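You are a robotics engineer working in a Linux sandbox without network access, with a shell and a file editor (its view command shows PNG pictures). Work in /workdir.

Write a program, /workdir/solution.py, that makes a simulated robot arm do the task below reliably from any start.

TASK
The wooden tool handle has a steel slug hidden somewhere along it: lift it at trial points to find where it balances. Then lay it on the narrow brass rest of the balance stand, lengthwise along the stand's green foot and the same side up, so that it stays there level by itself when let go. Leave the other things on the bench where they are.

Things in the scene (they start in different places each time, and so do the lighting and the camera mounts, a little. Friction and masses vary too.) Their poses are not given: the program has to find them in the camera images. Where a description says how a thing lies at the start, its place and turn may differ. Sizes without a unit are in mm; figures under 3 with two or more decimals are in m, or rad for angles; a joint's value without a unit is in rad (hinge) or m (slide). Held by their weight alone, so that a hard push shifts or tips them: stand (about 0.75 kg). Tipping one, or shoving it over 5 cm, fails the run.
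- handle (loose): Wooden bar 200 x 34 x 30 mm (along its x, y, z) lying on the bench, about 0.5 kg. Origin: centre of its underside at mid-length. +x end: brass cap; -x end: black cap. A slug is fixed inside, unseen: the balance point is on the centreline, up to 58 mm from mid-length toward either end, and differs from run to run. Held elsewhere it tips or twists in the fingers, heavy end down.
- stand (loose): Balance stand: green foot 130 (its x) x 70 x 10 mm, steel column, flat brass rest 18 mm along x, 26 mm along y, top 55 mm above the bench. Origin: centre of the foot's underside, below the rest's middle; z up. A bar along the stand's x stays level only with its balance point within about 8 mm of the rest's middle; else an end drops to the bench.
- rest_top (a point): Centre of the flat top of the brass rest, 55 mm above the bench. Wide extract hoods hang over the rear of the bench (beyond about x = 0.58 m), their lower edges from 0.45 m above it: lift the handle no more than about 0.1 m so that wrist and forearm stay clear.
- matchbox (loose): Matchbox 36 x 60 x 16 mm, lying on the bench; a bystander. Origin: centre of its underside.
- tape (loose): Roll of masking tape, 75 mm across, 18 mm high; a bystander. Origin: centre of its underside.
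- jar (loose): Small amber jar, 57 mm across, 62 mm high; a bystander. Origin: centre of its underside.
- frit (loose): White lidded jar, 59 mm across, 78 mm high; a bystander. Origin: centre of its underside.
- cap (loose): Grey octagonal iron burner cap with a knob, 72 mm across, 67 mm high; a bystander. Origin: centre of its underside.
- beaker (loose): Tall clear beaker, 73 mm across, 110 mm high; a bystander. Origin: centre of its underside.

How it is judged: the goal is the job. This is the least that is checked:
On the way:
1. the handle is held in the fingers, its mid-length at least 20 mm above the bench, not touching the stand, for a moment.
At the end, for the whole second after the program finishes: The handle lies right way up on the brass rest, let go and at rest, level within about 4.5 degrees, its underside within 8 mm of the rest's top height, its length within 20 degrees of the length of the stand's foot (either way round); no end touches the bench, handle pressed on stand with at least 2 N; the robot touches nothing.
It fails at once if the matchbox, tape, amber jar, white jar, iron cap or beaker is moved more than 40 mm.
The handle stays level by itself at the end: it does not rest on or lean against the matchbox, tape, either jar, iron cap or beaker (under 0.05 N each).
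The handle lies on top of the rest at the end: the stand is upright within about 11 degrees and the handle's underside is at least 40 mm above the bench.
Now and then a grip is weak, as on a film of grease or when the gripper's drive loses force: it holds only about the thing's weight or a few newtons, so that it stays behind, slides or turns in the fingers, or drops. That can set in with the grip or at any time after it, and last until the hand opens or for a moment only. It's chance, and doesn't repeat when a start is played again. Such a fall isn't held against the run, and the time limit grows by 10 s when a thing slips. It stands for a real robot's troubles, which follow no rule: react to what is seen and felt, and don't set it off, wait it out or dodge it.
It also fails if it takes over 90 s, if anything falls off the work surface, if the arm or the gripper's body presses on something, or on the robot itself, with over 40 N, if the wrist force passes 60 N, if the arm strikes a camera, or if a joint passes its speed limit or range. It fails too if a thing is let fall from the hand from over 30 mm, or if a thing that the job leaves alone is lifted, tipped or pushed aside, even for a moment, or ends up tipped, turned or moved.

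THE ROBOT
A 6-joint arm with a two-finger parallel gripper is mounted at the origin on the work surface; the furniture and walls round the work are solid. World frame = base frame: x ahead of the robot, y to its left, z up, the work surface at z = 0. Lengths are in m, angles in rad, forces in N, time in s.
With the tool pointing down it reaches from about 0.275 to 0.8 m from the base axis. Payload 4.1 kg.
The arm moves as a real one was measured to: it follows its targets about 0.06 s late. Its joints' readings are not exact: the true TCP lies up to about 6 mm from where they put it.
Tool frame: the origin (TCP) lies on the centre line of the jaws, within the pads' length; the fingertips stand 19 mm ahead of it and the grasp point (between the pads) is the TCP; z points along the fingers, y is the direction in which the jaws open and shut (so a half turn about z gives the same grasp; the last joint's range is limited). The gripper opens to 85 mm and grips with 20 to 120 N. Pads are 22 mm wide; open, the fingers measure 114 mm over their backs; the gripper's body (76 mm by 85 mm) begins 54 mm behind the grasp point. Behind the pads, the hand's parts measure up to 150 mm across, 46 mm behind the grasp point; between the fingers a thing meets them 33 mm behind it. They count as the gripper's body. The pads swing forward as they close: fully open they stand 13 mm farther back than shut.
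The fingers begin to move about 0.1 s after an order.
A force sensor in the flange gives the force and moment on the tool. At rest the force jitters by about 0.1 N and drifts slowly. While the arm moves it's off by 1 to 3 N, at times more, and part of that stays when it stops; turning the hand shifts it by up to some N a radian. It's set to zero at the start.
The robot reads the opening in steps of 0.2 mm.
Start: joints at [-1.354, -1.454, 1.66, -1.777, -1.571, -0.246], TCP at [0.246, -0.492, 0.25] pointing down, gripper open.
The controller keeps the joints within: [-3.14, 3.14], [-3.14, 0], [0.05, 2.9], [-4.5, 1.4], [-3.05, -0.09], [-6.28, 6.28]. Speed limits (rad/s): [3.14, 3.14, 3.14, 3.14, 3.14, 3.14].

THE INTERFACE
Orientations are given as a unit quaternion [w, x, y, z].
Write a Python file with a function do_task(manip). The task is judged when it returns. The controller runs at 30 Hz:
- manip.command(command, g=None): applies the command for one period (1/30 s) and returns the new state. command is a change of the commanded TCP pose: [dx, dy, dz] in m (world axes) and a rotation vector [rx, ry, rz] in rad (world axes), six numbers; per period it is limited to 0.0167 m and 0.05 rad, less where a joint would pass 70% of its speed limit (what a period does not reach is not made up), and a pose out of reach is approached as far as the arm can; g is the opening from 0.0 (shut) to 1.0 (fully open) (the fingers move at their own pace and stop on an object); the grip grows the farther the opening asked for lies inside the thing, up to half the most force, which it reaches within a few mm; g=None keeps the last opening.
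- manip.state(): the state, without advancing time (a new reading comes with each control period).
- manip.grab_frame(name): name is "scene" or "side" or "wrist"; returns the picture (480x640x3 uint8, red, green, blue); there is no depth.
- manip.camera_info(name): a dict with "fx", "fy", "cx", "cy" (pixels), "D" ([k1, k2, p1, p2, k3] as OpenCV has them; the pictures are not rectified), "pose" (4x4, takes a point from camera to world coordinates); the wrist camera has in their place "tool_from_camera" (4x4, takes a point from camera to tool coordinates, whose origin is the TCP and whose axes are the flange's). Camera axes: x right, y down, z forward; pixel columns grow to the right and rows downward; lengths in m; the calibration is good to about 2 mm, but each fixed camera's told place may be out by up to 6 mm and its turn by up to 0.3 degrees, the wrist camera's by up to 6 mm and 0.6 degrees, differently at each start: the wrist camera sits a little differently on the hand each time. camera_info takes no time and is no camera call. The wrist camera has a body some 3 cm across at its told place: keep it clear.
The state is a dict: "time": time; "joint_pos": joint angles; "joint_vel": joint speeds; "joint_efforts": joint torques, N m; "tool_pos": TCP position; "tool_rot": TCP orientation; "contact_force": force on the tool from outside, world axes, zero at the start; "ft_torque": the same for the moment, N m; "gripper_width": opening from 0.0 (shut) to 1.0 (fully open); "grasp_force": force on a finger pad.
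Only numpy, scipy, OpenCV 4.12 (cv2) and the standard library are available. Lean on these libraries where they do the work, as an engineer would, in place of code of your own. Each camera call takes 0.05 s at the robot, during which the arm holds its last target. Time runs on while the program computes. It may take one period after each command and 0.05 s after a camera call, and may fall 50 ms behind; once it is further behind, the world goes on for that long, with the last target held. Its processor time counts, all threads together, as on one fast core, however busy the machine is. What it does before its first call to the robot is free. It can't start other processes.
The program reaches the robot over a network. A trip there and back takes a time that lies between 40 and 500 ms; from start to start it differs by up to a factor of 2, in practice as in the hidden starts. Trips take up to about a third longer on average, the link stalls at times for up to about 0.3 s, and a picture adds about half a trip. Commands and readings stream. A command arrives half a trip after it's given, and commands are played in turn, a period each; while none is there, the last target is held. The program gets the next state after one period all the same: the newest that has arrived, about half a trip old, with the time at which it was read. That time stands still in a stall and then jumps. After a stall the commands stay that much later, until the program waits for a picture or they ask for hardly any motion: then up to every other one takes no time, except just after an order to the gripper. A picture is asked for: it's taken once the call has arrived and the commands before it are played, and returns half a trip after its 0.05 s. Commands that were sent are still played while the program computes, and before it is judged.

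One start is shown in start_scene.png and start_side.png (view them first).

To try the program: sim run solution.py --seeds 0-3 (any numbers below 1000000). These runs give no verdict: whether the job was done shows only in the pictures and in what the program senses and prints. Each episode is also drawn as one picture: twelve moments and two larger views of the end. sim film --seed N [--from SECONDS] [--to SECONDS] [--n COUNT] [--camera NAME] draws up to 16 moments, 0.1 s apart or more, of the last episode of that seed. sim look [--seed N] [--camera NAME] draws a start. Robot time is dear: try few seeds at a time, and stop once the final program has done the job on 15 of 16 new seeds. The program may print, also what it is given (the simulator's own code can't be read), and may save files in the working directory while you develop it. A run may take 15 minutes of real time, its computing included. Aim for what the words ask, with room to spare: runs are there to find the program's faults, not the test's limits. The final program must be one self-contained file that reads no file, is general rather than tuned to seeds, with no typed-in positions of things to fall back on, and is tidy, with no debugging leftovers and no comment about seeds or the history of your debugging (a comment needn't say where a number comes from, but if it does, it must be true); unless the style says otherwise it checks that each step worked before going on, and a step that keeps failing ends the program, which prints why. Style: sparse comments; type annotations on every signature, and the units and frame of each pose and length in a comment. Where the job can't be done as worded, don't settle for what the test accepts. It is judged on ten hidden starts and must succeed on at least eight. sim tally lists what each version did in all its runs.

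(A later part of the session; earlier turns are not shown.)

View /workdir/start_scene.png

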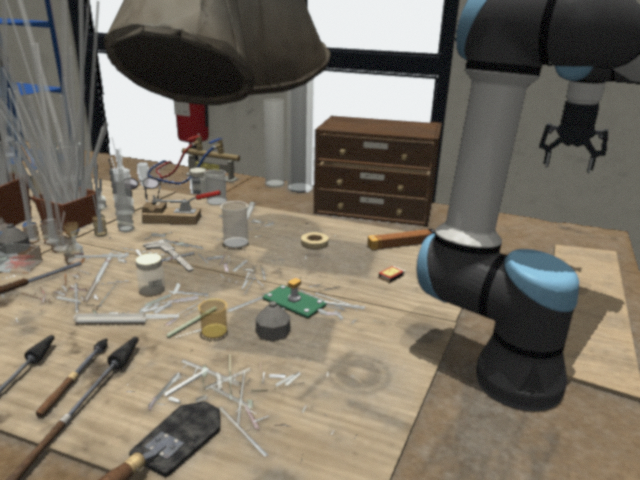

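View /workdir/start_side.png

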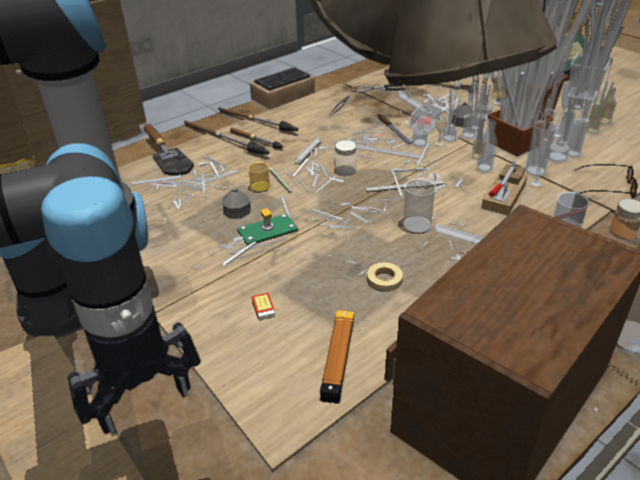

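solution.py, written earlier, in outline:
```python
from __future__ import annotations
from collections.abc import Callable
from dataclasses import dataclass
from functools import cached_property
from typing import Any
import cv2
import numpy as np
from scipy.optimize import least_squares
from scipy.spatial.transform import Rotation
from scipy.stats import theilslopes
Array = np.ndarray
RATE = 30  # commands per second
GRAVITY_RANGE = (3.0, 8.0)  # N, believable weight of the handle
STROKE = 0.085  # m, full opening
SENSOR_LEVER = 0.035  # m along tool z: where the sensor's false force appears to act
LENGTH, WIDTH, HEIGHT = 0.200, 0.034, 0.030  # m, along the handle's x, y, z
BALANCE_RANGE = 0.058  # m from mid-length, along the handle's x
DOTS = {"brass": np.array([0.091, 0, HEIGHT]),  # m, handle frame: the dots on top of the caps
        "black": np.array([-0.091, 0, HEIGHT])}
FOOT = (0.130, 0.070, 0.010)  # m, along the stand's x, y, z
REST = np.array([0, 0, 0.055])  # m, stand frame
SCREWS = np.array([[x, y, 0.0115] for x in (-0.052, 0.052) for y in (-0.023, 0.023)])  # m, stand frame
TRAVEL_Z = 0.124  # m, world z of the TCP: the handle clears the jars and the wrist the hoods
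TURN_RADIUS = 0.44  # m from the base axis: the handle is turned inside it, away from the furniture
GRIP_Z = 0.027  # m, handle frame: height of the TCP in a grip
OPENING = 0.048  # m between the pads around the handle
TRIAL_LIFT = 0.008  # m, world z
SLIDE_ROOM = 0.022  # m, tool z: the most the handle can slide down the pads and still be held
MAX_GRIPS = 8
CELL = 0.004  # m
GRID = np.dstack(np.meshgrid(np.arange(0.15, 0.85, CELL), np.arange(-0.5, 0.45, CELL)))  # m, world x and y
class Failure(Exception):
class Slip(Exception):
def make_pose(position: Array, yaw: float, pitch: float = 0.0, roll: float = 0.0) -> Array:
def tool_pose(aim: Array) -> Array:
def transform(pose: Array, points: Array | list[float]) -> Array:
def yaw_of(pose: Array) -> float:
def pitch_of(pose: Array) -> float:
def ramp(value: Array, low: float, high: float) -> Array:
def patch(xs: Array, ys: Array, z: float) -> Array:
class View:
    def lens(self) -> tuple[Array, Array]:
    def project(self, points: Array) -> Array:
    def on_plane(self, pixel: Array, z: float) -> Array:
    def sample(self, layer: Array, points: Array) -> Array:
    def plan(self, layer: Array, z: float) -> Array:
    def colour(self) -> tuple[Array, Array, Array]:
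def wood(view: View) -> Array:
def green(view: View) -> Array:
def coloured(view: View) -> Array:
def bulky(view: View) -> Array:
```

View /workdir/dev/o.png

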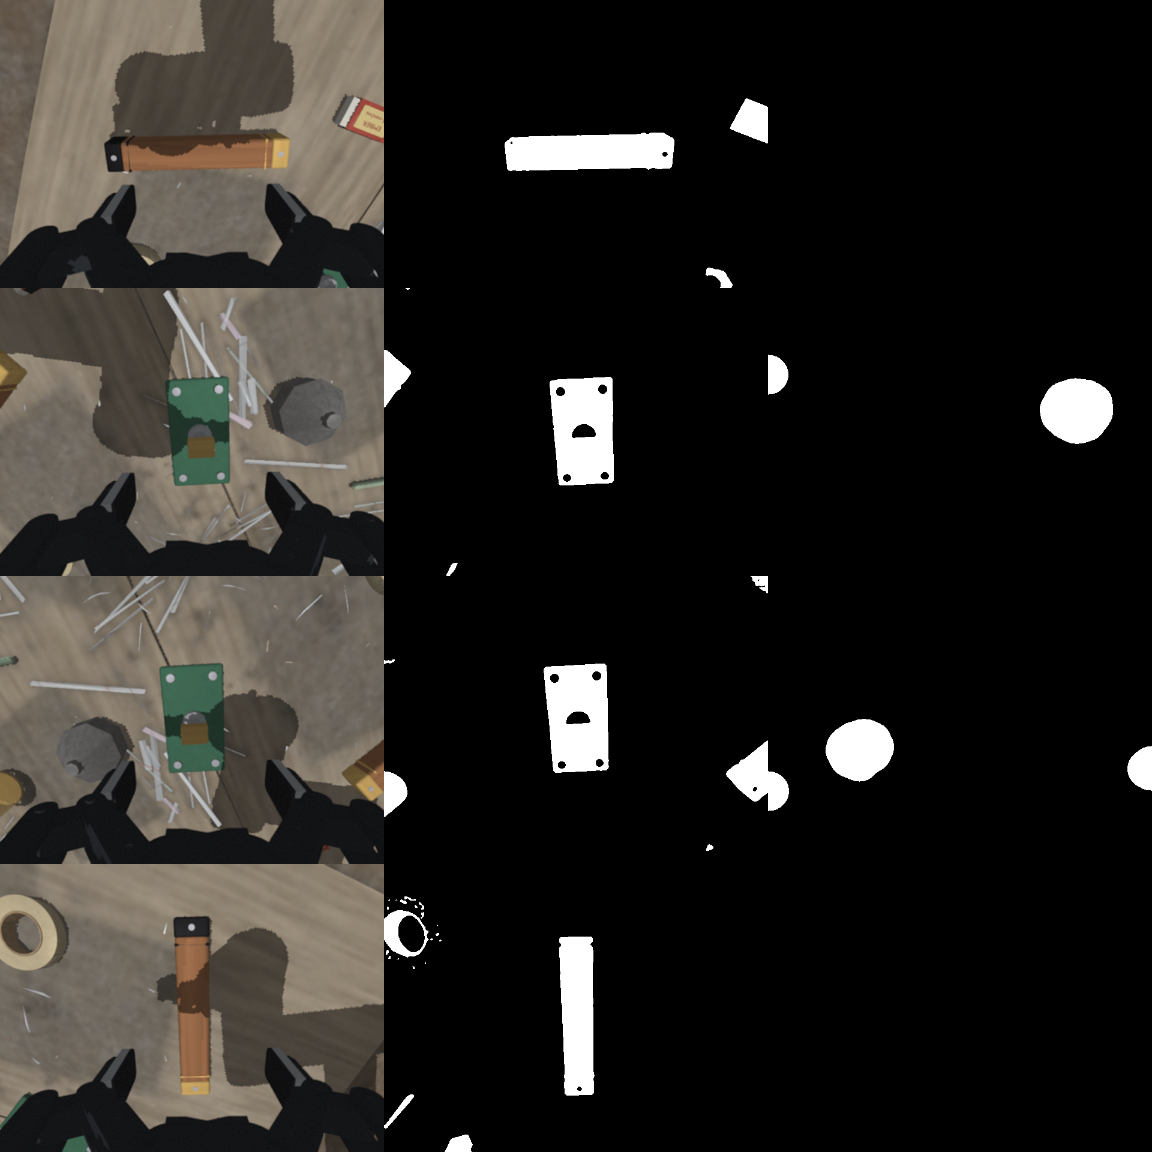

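```bash
cd /workdir; cat solution.py dev/rec_tail.py > dev/r.py; sim run dev/r.py --seeds 0,45 || sim run dev/r.py --seeds 0-1
```

```text
seed 0: ran (39.26 s, 0.57 s of it while the program computed)
  peaks (forces smoothed over 0.04 s; joint_speed as a share of its limit): {'wrist_N': 12.75, 'joint_speed': 0.39}
  printed:
    tag 880245
      7.7 s  stand at [0.4803 0.1233 0.0012] m, yaw 0.205 rad
     10.2 s  handle at [ 0.5051 -0.1488 -0.    ] m, yaw 2.519 rad, pitch -0.019 rad
     15.1 s  in the fingers: slid -0.0 mm, tipped 0.007 rad
     15.1 s  lifted at 0.0 mm: 5.70 N, balance point 45.9 mm
     22.7 s  in the fingers: slid 0.0 mm, tipped -0.001 rad
     22.7 s  lifted at 45.9 mm: 6.24 N, balance point 48.3 mm
     29.1 s  in the fingers: slid -0.4 mm, tipped 0.007 rad
     29.6 s  over the rest: 5.78 N, offset 1.9 vs 2.4 mm
     35.3 s  set down -0.9 mm above the expected height
     37.9 s  handle at [0.4319 0.1136 0.0549] m, yaw 0.206 rad, pitch -0.012 rad
     37.9 s  done: the handle lies level on the rest
seed 45: ran (20.85 s, 0.26 s of it while the program computed)
  peaks (forces smoothed over 0.04 s; joint_speed as a share of its limit): {'wrist_N': 39.91, 'joint_speed': 0.39}
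  printed:
    tag 182805
      7.2 s  stand at [ 4.989e-01  2.430e-02 -4.000e-04] m, yaw 0.093 rad
      9.9 s  handle at [ 0.6139 -0.2482 -0.0015] m, yaw -2.627 rad, pitch -0.016 rad
     15.1 s  in the fingers: slid -0.0 mm, tipped 0.001 rad
     15.1 s  lifted at 0.0 mm: 5.50 N, balance point 19.0 mm
     19.4 s  giving up: the hand ran into something
seed 0 drawn, picture: /workdir/pics/film_5_0.png
seed 45 drawn, picture: /workdir/pics/film_5_45.png
2 run
```

View /workdir/pics/film_5_45.png

```bash
cd /workdir; cat > dev/lg.py <<'E'
import pickle,numpy as np,sys,cv2
from scipy.spatial.transform import Rotation as Rot
np.set_printoptions(precision=3,suppress=True,linewidth=170)
d=pickle.load(open(f'dev/rec/{sys.argv[1]}.pkl','rb'));a,b,k=float(sys.argv[2]),float(sys.argv[3]),int(sys.argv[4])
z=d['log'][0]['tool_pos'][2]
for i,l in enumerate(d['log']):
    z+=l['c'][2]
    if a<=l['time']<=b and i%k==0:
        R=Rot.from_quat(l['tool_rot'],scalar_first=True).as_matrix();F=R.T@l['contact_force'];T=R.T@l['ft_torque']
        print('%.2f'%l['time'],(l['tool_pos']*1000).round(1),'c%.1f w%.1f g%.1f'%(z*1000,l['gripper_width']*85,l['grasp_force']),F.round(1),T,'%.3f'%(T[1]-.035*F[0]))
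ims=[p[1] for p in d['pics'] if p[0]=='wrist']
while len(ims)%4: ims.append(ims[0]*0)
cv2.imwrite('dev/o.png',cv2.resize(np.vstack([np.hstack(ims[i:i+4]) for i in range(0,len(ims),4)])[...,::-1],None,fx=.7,fy=.7,interpolation=cv2.INTER_AREA))
E
python3 dev/lg.py 182805 14.8 21 2
```

View /workdir/dev/o.png

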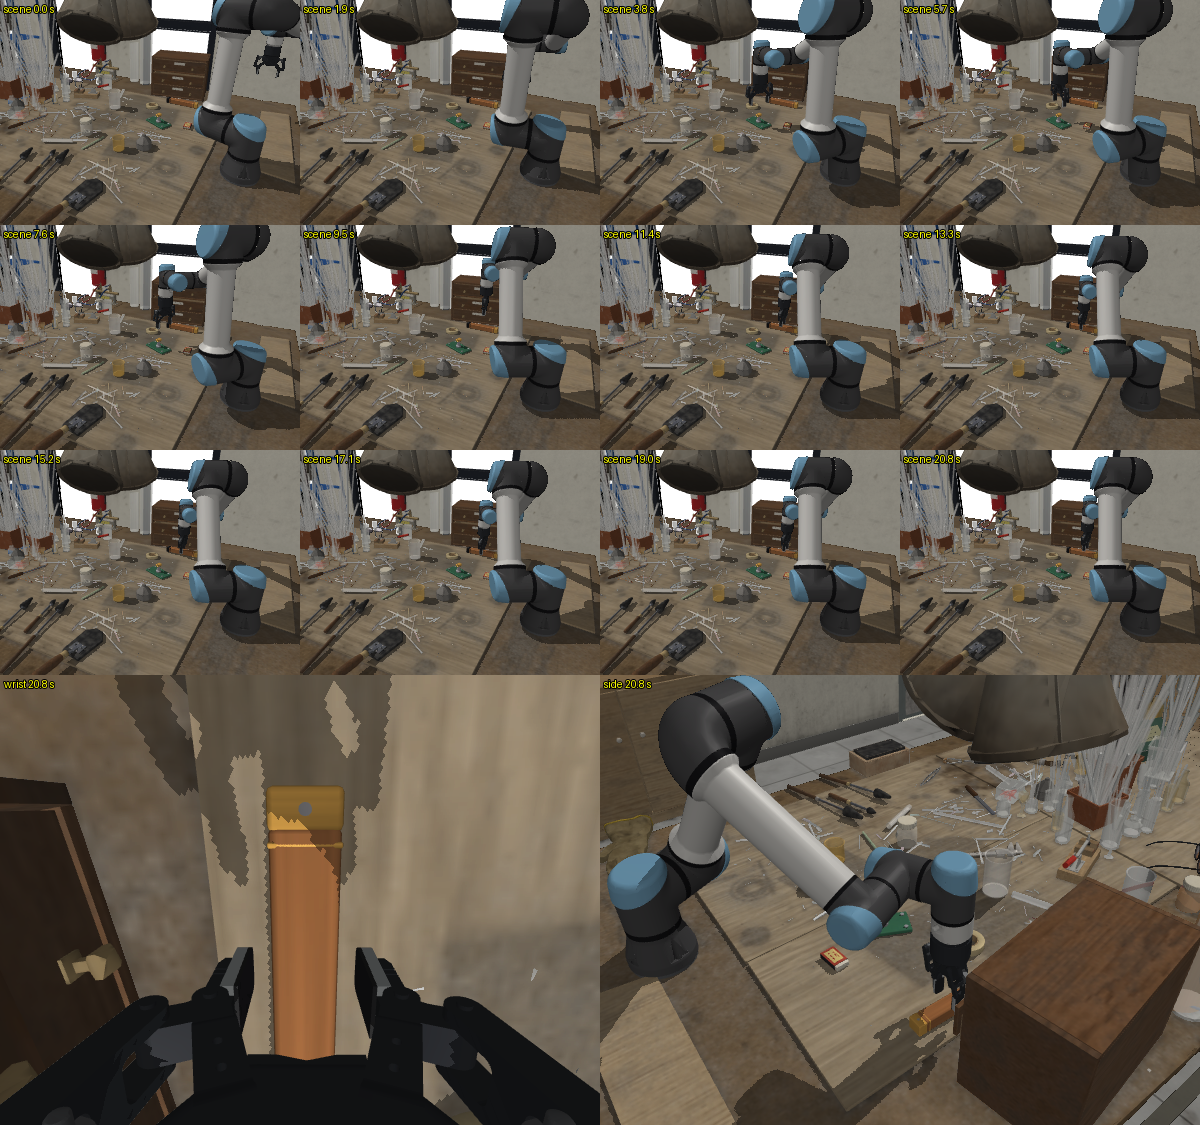

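```text
14.81 [ 613.7 -248.    32.9] c33.5 w32.8 g63.1 [ 2.6 -1.2  5.6] [-0.022 -0.115  0.067] -0.206
14.88 [ 613.7 -248.    32.9] c33.5 w32.8 g63.1 [ 2.6 -1.1  5.4] [-0.017 -0.157  0.057] -0.249
15.12 [ 613.7 -248.    33. ] c33.5 w32.8 g63.1 [ 2.6 -1.2  5.5] [-0.019 -0.123  0.07 ] -0.214
15.19 [ 613.7 -248.    32.9] c33.5 w32.8 g63.1 [ 2.7 -1.2  5.4] [-0.015 -0.117  0.091] -0.211
15.26 [ 613.7 -248.    32.9] c33.5 w32.8 g63.1 [ 2.8 -1.2  5.3] [-0.027 -0.126  0.083] -0.224
15.32 [ 613.7 -248.    32.9] c33.1 w32.8 g63.1 [ 2.7 -1.2  5.5] [-0.008 -0.133  0.065] -0.228
15.38 [ 613.7 -248.    32.9] c32.3 w32.8 g63.1 [ 2.7 -1.2  5.5] [-0.031 -0.136  0.083] -0.231
15.47 [ 613.7 -248.    32.6] c32.2 w32.8 g63.1 [ 2.5 -1.4  5.1] [-0.025 -0.136  0.077] -0.224
15.53 [ 613.7 -248.    31.9] c31.6 w32.8 g63.1 [ 2.8 -1.4  5.6] [-0.01  -0.123  0.056] -0.222
15.59 [ 613.6 -248.    31.6] c31.0 w32.8 g63.1 [ 2.7 -1.6  4.9] [-0.03  -0.111  0.072] -0.207
15.67 [ 613.7 -248.    31.1] c30.6 w32.8 g63.1 [ 2.4 -1.7  5.1] [-0.007 -0.134  0.073] -0.217
15.72 [ 613.6 -248.    30.6] c30.2 w32.8 g63.1 [ 2.5 -1.7  5.5] [-0.023 -0.129  0.064] -0.217
15.80 [ 613.7 -248.    30.1] c29.6 w32.8 g63.1 [ 2.5 -1.5  5.3] [-0.008 -0.117  0.059] -0.205
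15.85 [ 613.7 -248.    29.8] c29.2 w32.8 g63.1 [ 2.8 -1.7  5.1] [-0.008 -0.137  0.07 ] -0.235
15.85 [ 613.7 -248.    29.8] c29.1 w32.8 g63.1 [ 2.8 -1.7  5.1] [-0.008 -0.137  0.07 ] -0.235
15.99 [ 613.6 -248.    28.9] c28.7 w32.8 g63.1 [ 2.7 -1.3  5.3] [-0.001 -0.125  0.061] -0.218
16.07 [ 613.7 -248.    28.7] c28.1 w32.8 g63.1 [ 2.7 -1.5  4.9] [-0.001 -0.115  0.066] -0.210
16.12 [ 613.7 -248.    28.5] c27.9 w32.8 g63.1 [ 2.4 -1.6  4.8] [-0.036 -0.106  0.061] -0.191
16.18 [ 613.7 -248.    28.2] c27.6 w32.8 g63.1 [ 2.6 -1.5  4.6] [-0.008 -0.117  0.056] -0.207
16.24 [ 613.6 -248.    27.5] c27.1 w32.8 g63.1 [ 2.4 -1.6  4.8] [ 0.003 -0.116  0.08 ] -0.199
16.32 [ 613.7 -248.    27.1] c26.5 w32.8 g63.1 [ 2.4 -1.5  4.5] [ 0.001 -0.12   0.071] -0.204
16.39 [ 613.7 -248.    26.7] c26.2 w32.8 g63.1 [ 2.6 -1.7  4.9] [ 0.015 -0.129  0.086] -0.220
16.46 [ 613.7 -248.    26.1] c25.6 w32.8 g63.1 [ 2.8 -1.5  5.2] [-0.011 -0.13   0.071] -0.227
16.53 [ 613.7 -248.1   25.9] c25.2 w32.8 g63.6 [ 3.1 -1.2  0.4] [-0.13   0.035  0.085] -0.072
16.58 [ 613.9 -248.2   25.8] c25.8 w32.8 g64.2 [ 3.3 -0.1 -4.2] [-0.316  0.206  0.066] 0.090
16.66 [ 614.1 -248.3   25.7] c25.8 w32.8 g64.4 [ 3.7 -0.2 -5.8] [-0.458  0.245  0.078] 0.116
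16.73 [ 614.  -248.2   25.8] c25.8 w32.8 g63.6 [ 2.4 -2.1  0.4] [ 0.2   -0.125  0.073] -0.210
16.79 [ 614.  -248.2   25.9] c25.8 w32.8 g63.6 [ 2.2 -2.2 -0.1] [ 0.209 -0.154  0.08 ] -0.230
16.86 [ 614.  -248.3   25.8] c25.8 w32.8 g63.7 [ 2.4 -2.1 -0.4] [ 0.168 -0.125  0.056] -0.210
16.93 [ 614.  -248.3   25.8] c25.8 w32.8 g63.7 [ 2.4 -2.1 -0.2] [ 0.172 -0.103  0.071] -0.187
16.99 [ 614.  -248.3   25.8] c25.8 w32.8 g63.7 [ 2.4 -2.  -0.1] [ 0.176 -0.099  0.064] -0.184
17.06 [ 614.  -248.3   25.8] c25.8 w32.8 g63.7 [ 2.5 -2.  -0.4] [ 0.157 -0.127  0.074] -0.213
17.12 [ 614.  -248.2   25.8] c25.8 w32.8 g63.7 [ 2.5 -2.1 -0.2] [ 0.18  -0.11   0.063] -0.199
17.12 [ 614.  -248.2   25.8] c25.8 w32.8 g63.7 [ 2.5 -2.1 -0.2] [ 0.18  -0.11   0.063] -0.199
17.12 [ 614.  -248.2   25.8] c25.8 w32.8 g63.7 [ 2.5 -2.1 -0.2] [ 0.18  -0.11   0.063] -0.199
17.12 [ 614.  -248.2   25.8] c25.8 w32.8 g63.7 [ 2.5 -2.1 -0.2] [ 0.18  -0.11   0.063] -0.199
17.39 [ 613.9 -248.2   25.7] c25.8 w36.8 g0.0 [ 2.7 -1.6 -0.3] [-0.005 -0.016  0.08 ] -0.111
17.45 [ 613.9 -248.2   25.8] c25.8 w36.8 g0.0 [ 2.8 -1.6 -0.2] [-0.019 -0.017  0.078] -0.115
17.52 [ 614.  -248.2   25.8] c25.8 w37.3 g0.0 [ 2.7 -1.6 -0.2] [-0.018 -0.018  0.083] -0.114
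17.58 [ 613.9 -248.2   25.7] c25.8 w40.6 g0.0 [ 2.9 -1.9  0. ] [ 0.007 -0.031  0.07 ] -0.132
17.67 [ 614.  -248.2   25.8] c25.8 w45.9 g0.0 [ 3.  -1.5 -0. ] [-0.005 -0.022  0.082] -0.126
17.73 [ 614.  -248.2   25.8] c25.9 w47.9 g0.0 [ 2.9 -1.8 -0.1] [ 0.004 -0.034  0.079] -0.137
17.79 [ 613.9 -248.2   25.8] c28.6 w48.0 g0.0 [ 3.  -1.6  0.1] [-0.028 -0.015  0.069] -0.118
17.86 [ 613.9 -248.2   25.8] c35.8 w48.0 g0.0 [ 2.8 -1.4 -0.2] [ 0.004 -0.029  0.094] -0.128
17.93 [ 614.  -248.2   25.8] c45.4 w48.0 g0.0 [ 2.8 -1.5 -0.1] [-0.017 -0.039  0.084] -0.138
17.99 [ 613.9 -248.2   25.8] c52.6 w48.0 g0.0 [ 2.9 -1.5 -0.3] [ 0.    -0.036  0.076] -0.136
18.05 [ 613.9 -248.2   25.8] c55.3 w48.0 g0.0 [ 3.1 -1.7  0. ] [-0.013 -0.032  0.07 ] -0.141
18.12 [ 613.8 -248.1   26.4] c55.5 w48.0 g0.0 [ 2.2 -2.1  0.8] [-0.023 -0.034  0.066] -0.113
18.20 [ 613.6 -248.    31.8] c55.5 w48.0 g0.0 [ 2.2 -1.6  1. ] [-0.03  -0.021  0.053] -0.099
18.27 [ 613.7 -248.1   40.5] c55.5 w48.0 g0.0 [ 2.2 -2.5 -0.3] [-0.044 -0.029  0.06 ] -0.107
18.33 [ 614.  -248.2   49.5] c55.5 w48.0 g0.0 [ 2.6 -1.3 -1.6] [-0.014 -0.029  0.062] -0.120
18.38 [ 614.2 -248.4   53.8] c55.5 w48.0 g0.0 [ 3.1 -1.8 -1.3] [-0.031 -0.041  0.073] -0.152
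18.47 [ 614.1 -248.4   55.9] c55.5 w48.0 g0.0 [ 2.7 -1.5 -0.4] [-0.018 -0.069  0.084] -0.163
18.52 [ 613.4 -248.6   55.8] c55.5 w48.0 g0.0 [ 2.  -1.4 -0. ] [-0.043 -0.16   0.072] -0.231
18.58 [ 610.1 -250.3   55.6] c55.5 w48.0 g0.0 [ 1.  -2.  -0.3] [-0.019 -0.174  0.046] -0.209
18.66 [ 603.2 -254.2   55.4] c55.5 w48.0 g0.0 [ 2.8 -1.6  0.4] [-0.016  0.046  0.053] -0.052
18.73 [ 598.4 -257.    55.5] c55.4 w48.0 g0.0 [ 3.5 -1.6 -0. ] [-0.023  0.125  0.063] 0.003
18.77 [ 597.6 -257.6   55.6] c54.0 w48.0 g0.0 [ 3.3 -1.3 -0.1] [-0.015  0.059  0.06 ] -0.054
18.86 [ 597.4 -257.7   55.5] c50.4 w48.0 g0.0 [ 2.6 -1.6 -0.2] [-0.016 -0.031  0.058] -0.120
18.93 [ 597.4 -257.6   55.3] c45.5 w48.0 g0.0 [ 2.6 -1.6 -0.3] [-0.021 -0.018  0.059] -0.110
18.99 [ 597.5 -257.6   54.2] c40.5 w48.0 g0.0 [ 2.7 -1.8 -0.7] [ 0.005 -0.012  0.068] -0.106
19.05 [ 597.6 -257.6   51.5] c35.5 w48.0 g0.0 [ 2.9  0.3 -1.6] [-0.288 -0.003  0.074] -0.104
19.12 [ 597.4 -256.9   46.3] c30.6 w48.0 g0.0 [  9.2  35.  -23.1] [-4.896  1.275  0.746] 0.953
19.18 [ 597.4 -255.8   42.1] c36.8 w48.0 g0.0 [  3.7  37.1 -16.7] [-5.727  0.238  0.279] 0.109
19.27 [ 597.1 -255.6   35. ] c43.0 w48.0 g0.0 [ 2.4 14.8  0.2] [-2.9    0.02   0.186] -0.062
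19.33 [ 597.  -256.5   31.5] c49.3 w48.0 g0.0 [2.8 2.2 5.9] [-0.859 -0.     0.09 ] -0.097
19.40 [ 596.3 -255.9   35.1] c55.5 w48.0 g0.0 [ 2.2 17.5  6.9] [-3.556 -0.092  0.144] -0.167
```

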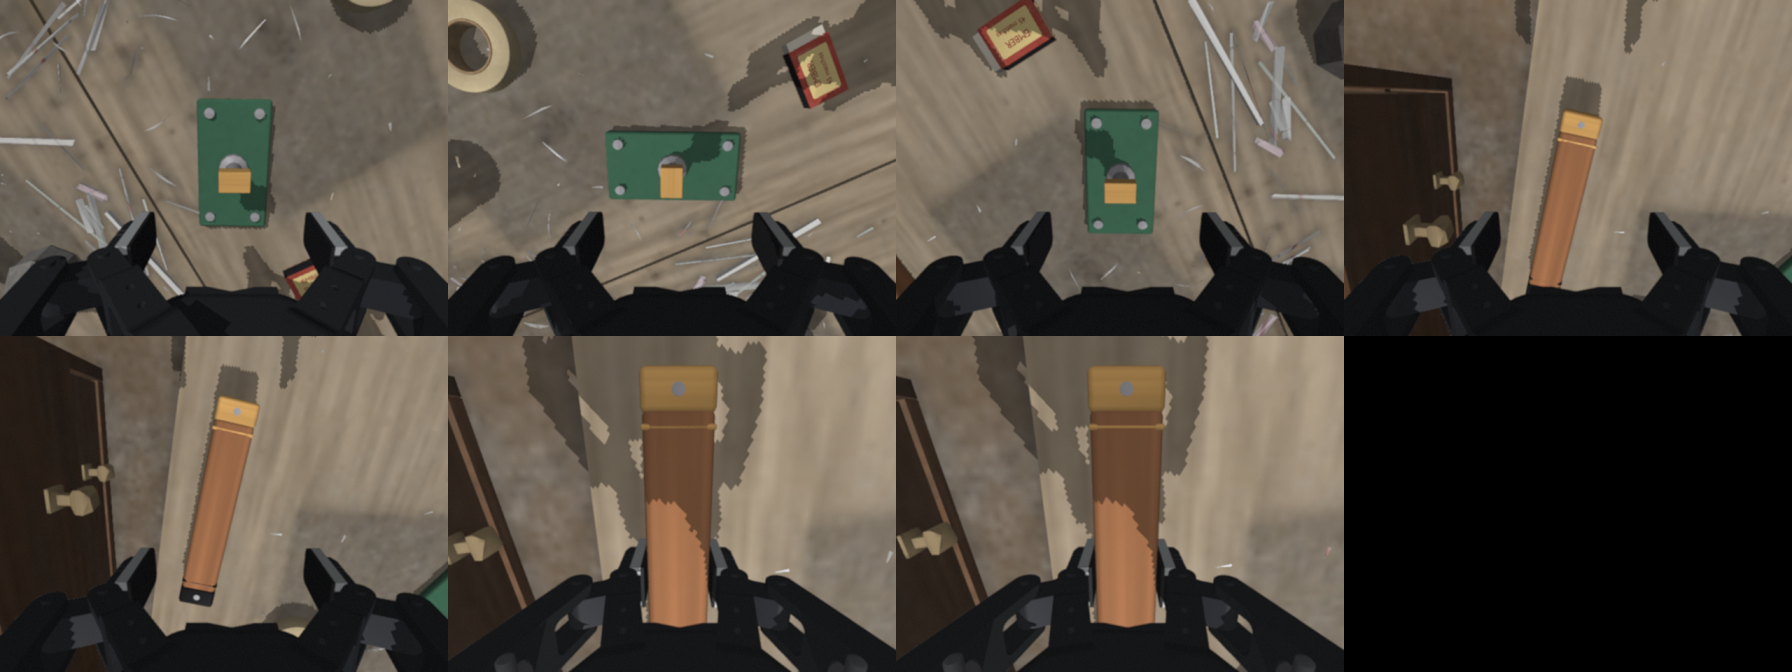

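```bash
cd /workdir; cat > dev/util.py <<'E'
import sys;sys.path.insert(0,'.')
from solution import *
import pickle,time,glob
np.set_printoptions(precision=4,suppress=True,linewidth=170)
def load(tag):
    d=pickle.load(open(f'dev/rec/{tag}.pkl','rb'));V=[]
    for n,im,i in d['pics']:
        if n!='wrist': continue
        s=d['log'][min(i,len(d['log'])-1)];T=np.eye(4);T[:3,:3]=Rotation.from_quat(s['tool_rot'],scalar_first=True).as_matrix();T[:3,3]=s['tool_pos']
        V.append(View(im,d['info']['wrist'],T,d['info']['wrist']['tool_from_camera']))
    return d,V
def segs(d):
    out=[];cur=[];last=None
    for l in d['log']:
        if l['time']==last: continue
        last=l['time']
        R=Rotation.from_quat(l['tool_rot'],scalar_first=True).as_matrix()
        still=abs(l['joint_vel']).max()<.015 and not l['c'].any()
        if cur and (not still or (l['grasp_force']>0)!=(cur[-1][1]>0)):
            if len(cur)>3: out.append([len(cur),*np.mean(cur,0)])
            cur=[]
        if still: cur.append([l['time'],l['grasp_force'],l['tool_pos'][2],np.arctan2(R[1,0],R[0,0]),*R.T@l['contact_force'],*R.T@l['ft_torque']])
    return np.array(out)
E
cat > dev/t4.py <<'E'
from util import *
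np.set_printoptions(precision=3)
for tag in('880245','182805'):
    d,V=load(tag);print(segs(d))
f=lambda x,s:cv2.applyColorMap(np.clip(128+x*s,0,255).astype(np.uint8),cv2.COLORMAP_TURBO)
o=[]
for v in (V[1],V[3],V[4],V[5]):
    a,b,l=v.colour;o.append(np.hstack([v.image[...,::-1],f(a,400),f(b,400),f(b-a,600)]))
cv2.imwrite('dev/o.png',cv2.resize(np.vstack(o),None,fx=.7,fy=.7,interpolation=3))
a,b,l=V[4].colour
for p in((234,120),(234,80),(195,150),(100,60),(300,40),(50,210),(400,100),(330,200)): print(p,a[p].round(2),b[p].round(2),l[p].round(2))
a,b,l=V[1].colour
for p in((60,80),(60,110),(20,60)): print(p,a[p].round(2),b[p].round(2),l[p].round(2))
E
PYTHONPATH=dev python3 dev/t4.py
```

View /workdir/dev/o.png

```text
Traceback (most recent call last):
  File "/workdir/dev/t4.py", line 1, in <module>
    from util import *
  File "/workdir/dev/util.py", line 2, in <module>
    from solution import *
  File "/workdir/solution.py", line 13, in <module>
    import cv2
ModuleNotFoundError: No module named 'cv2'
```

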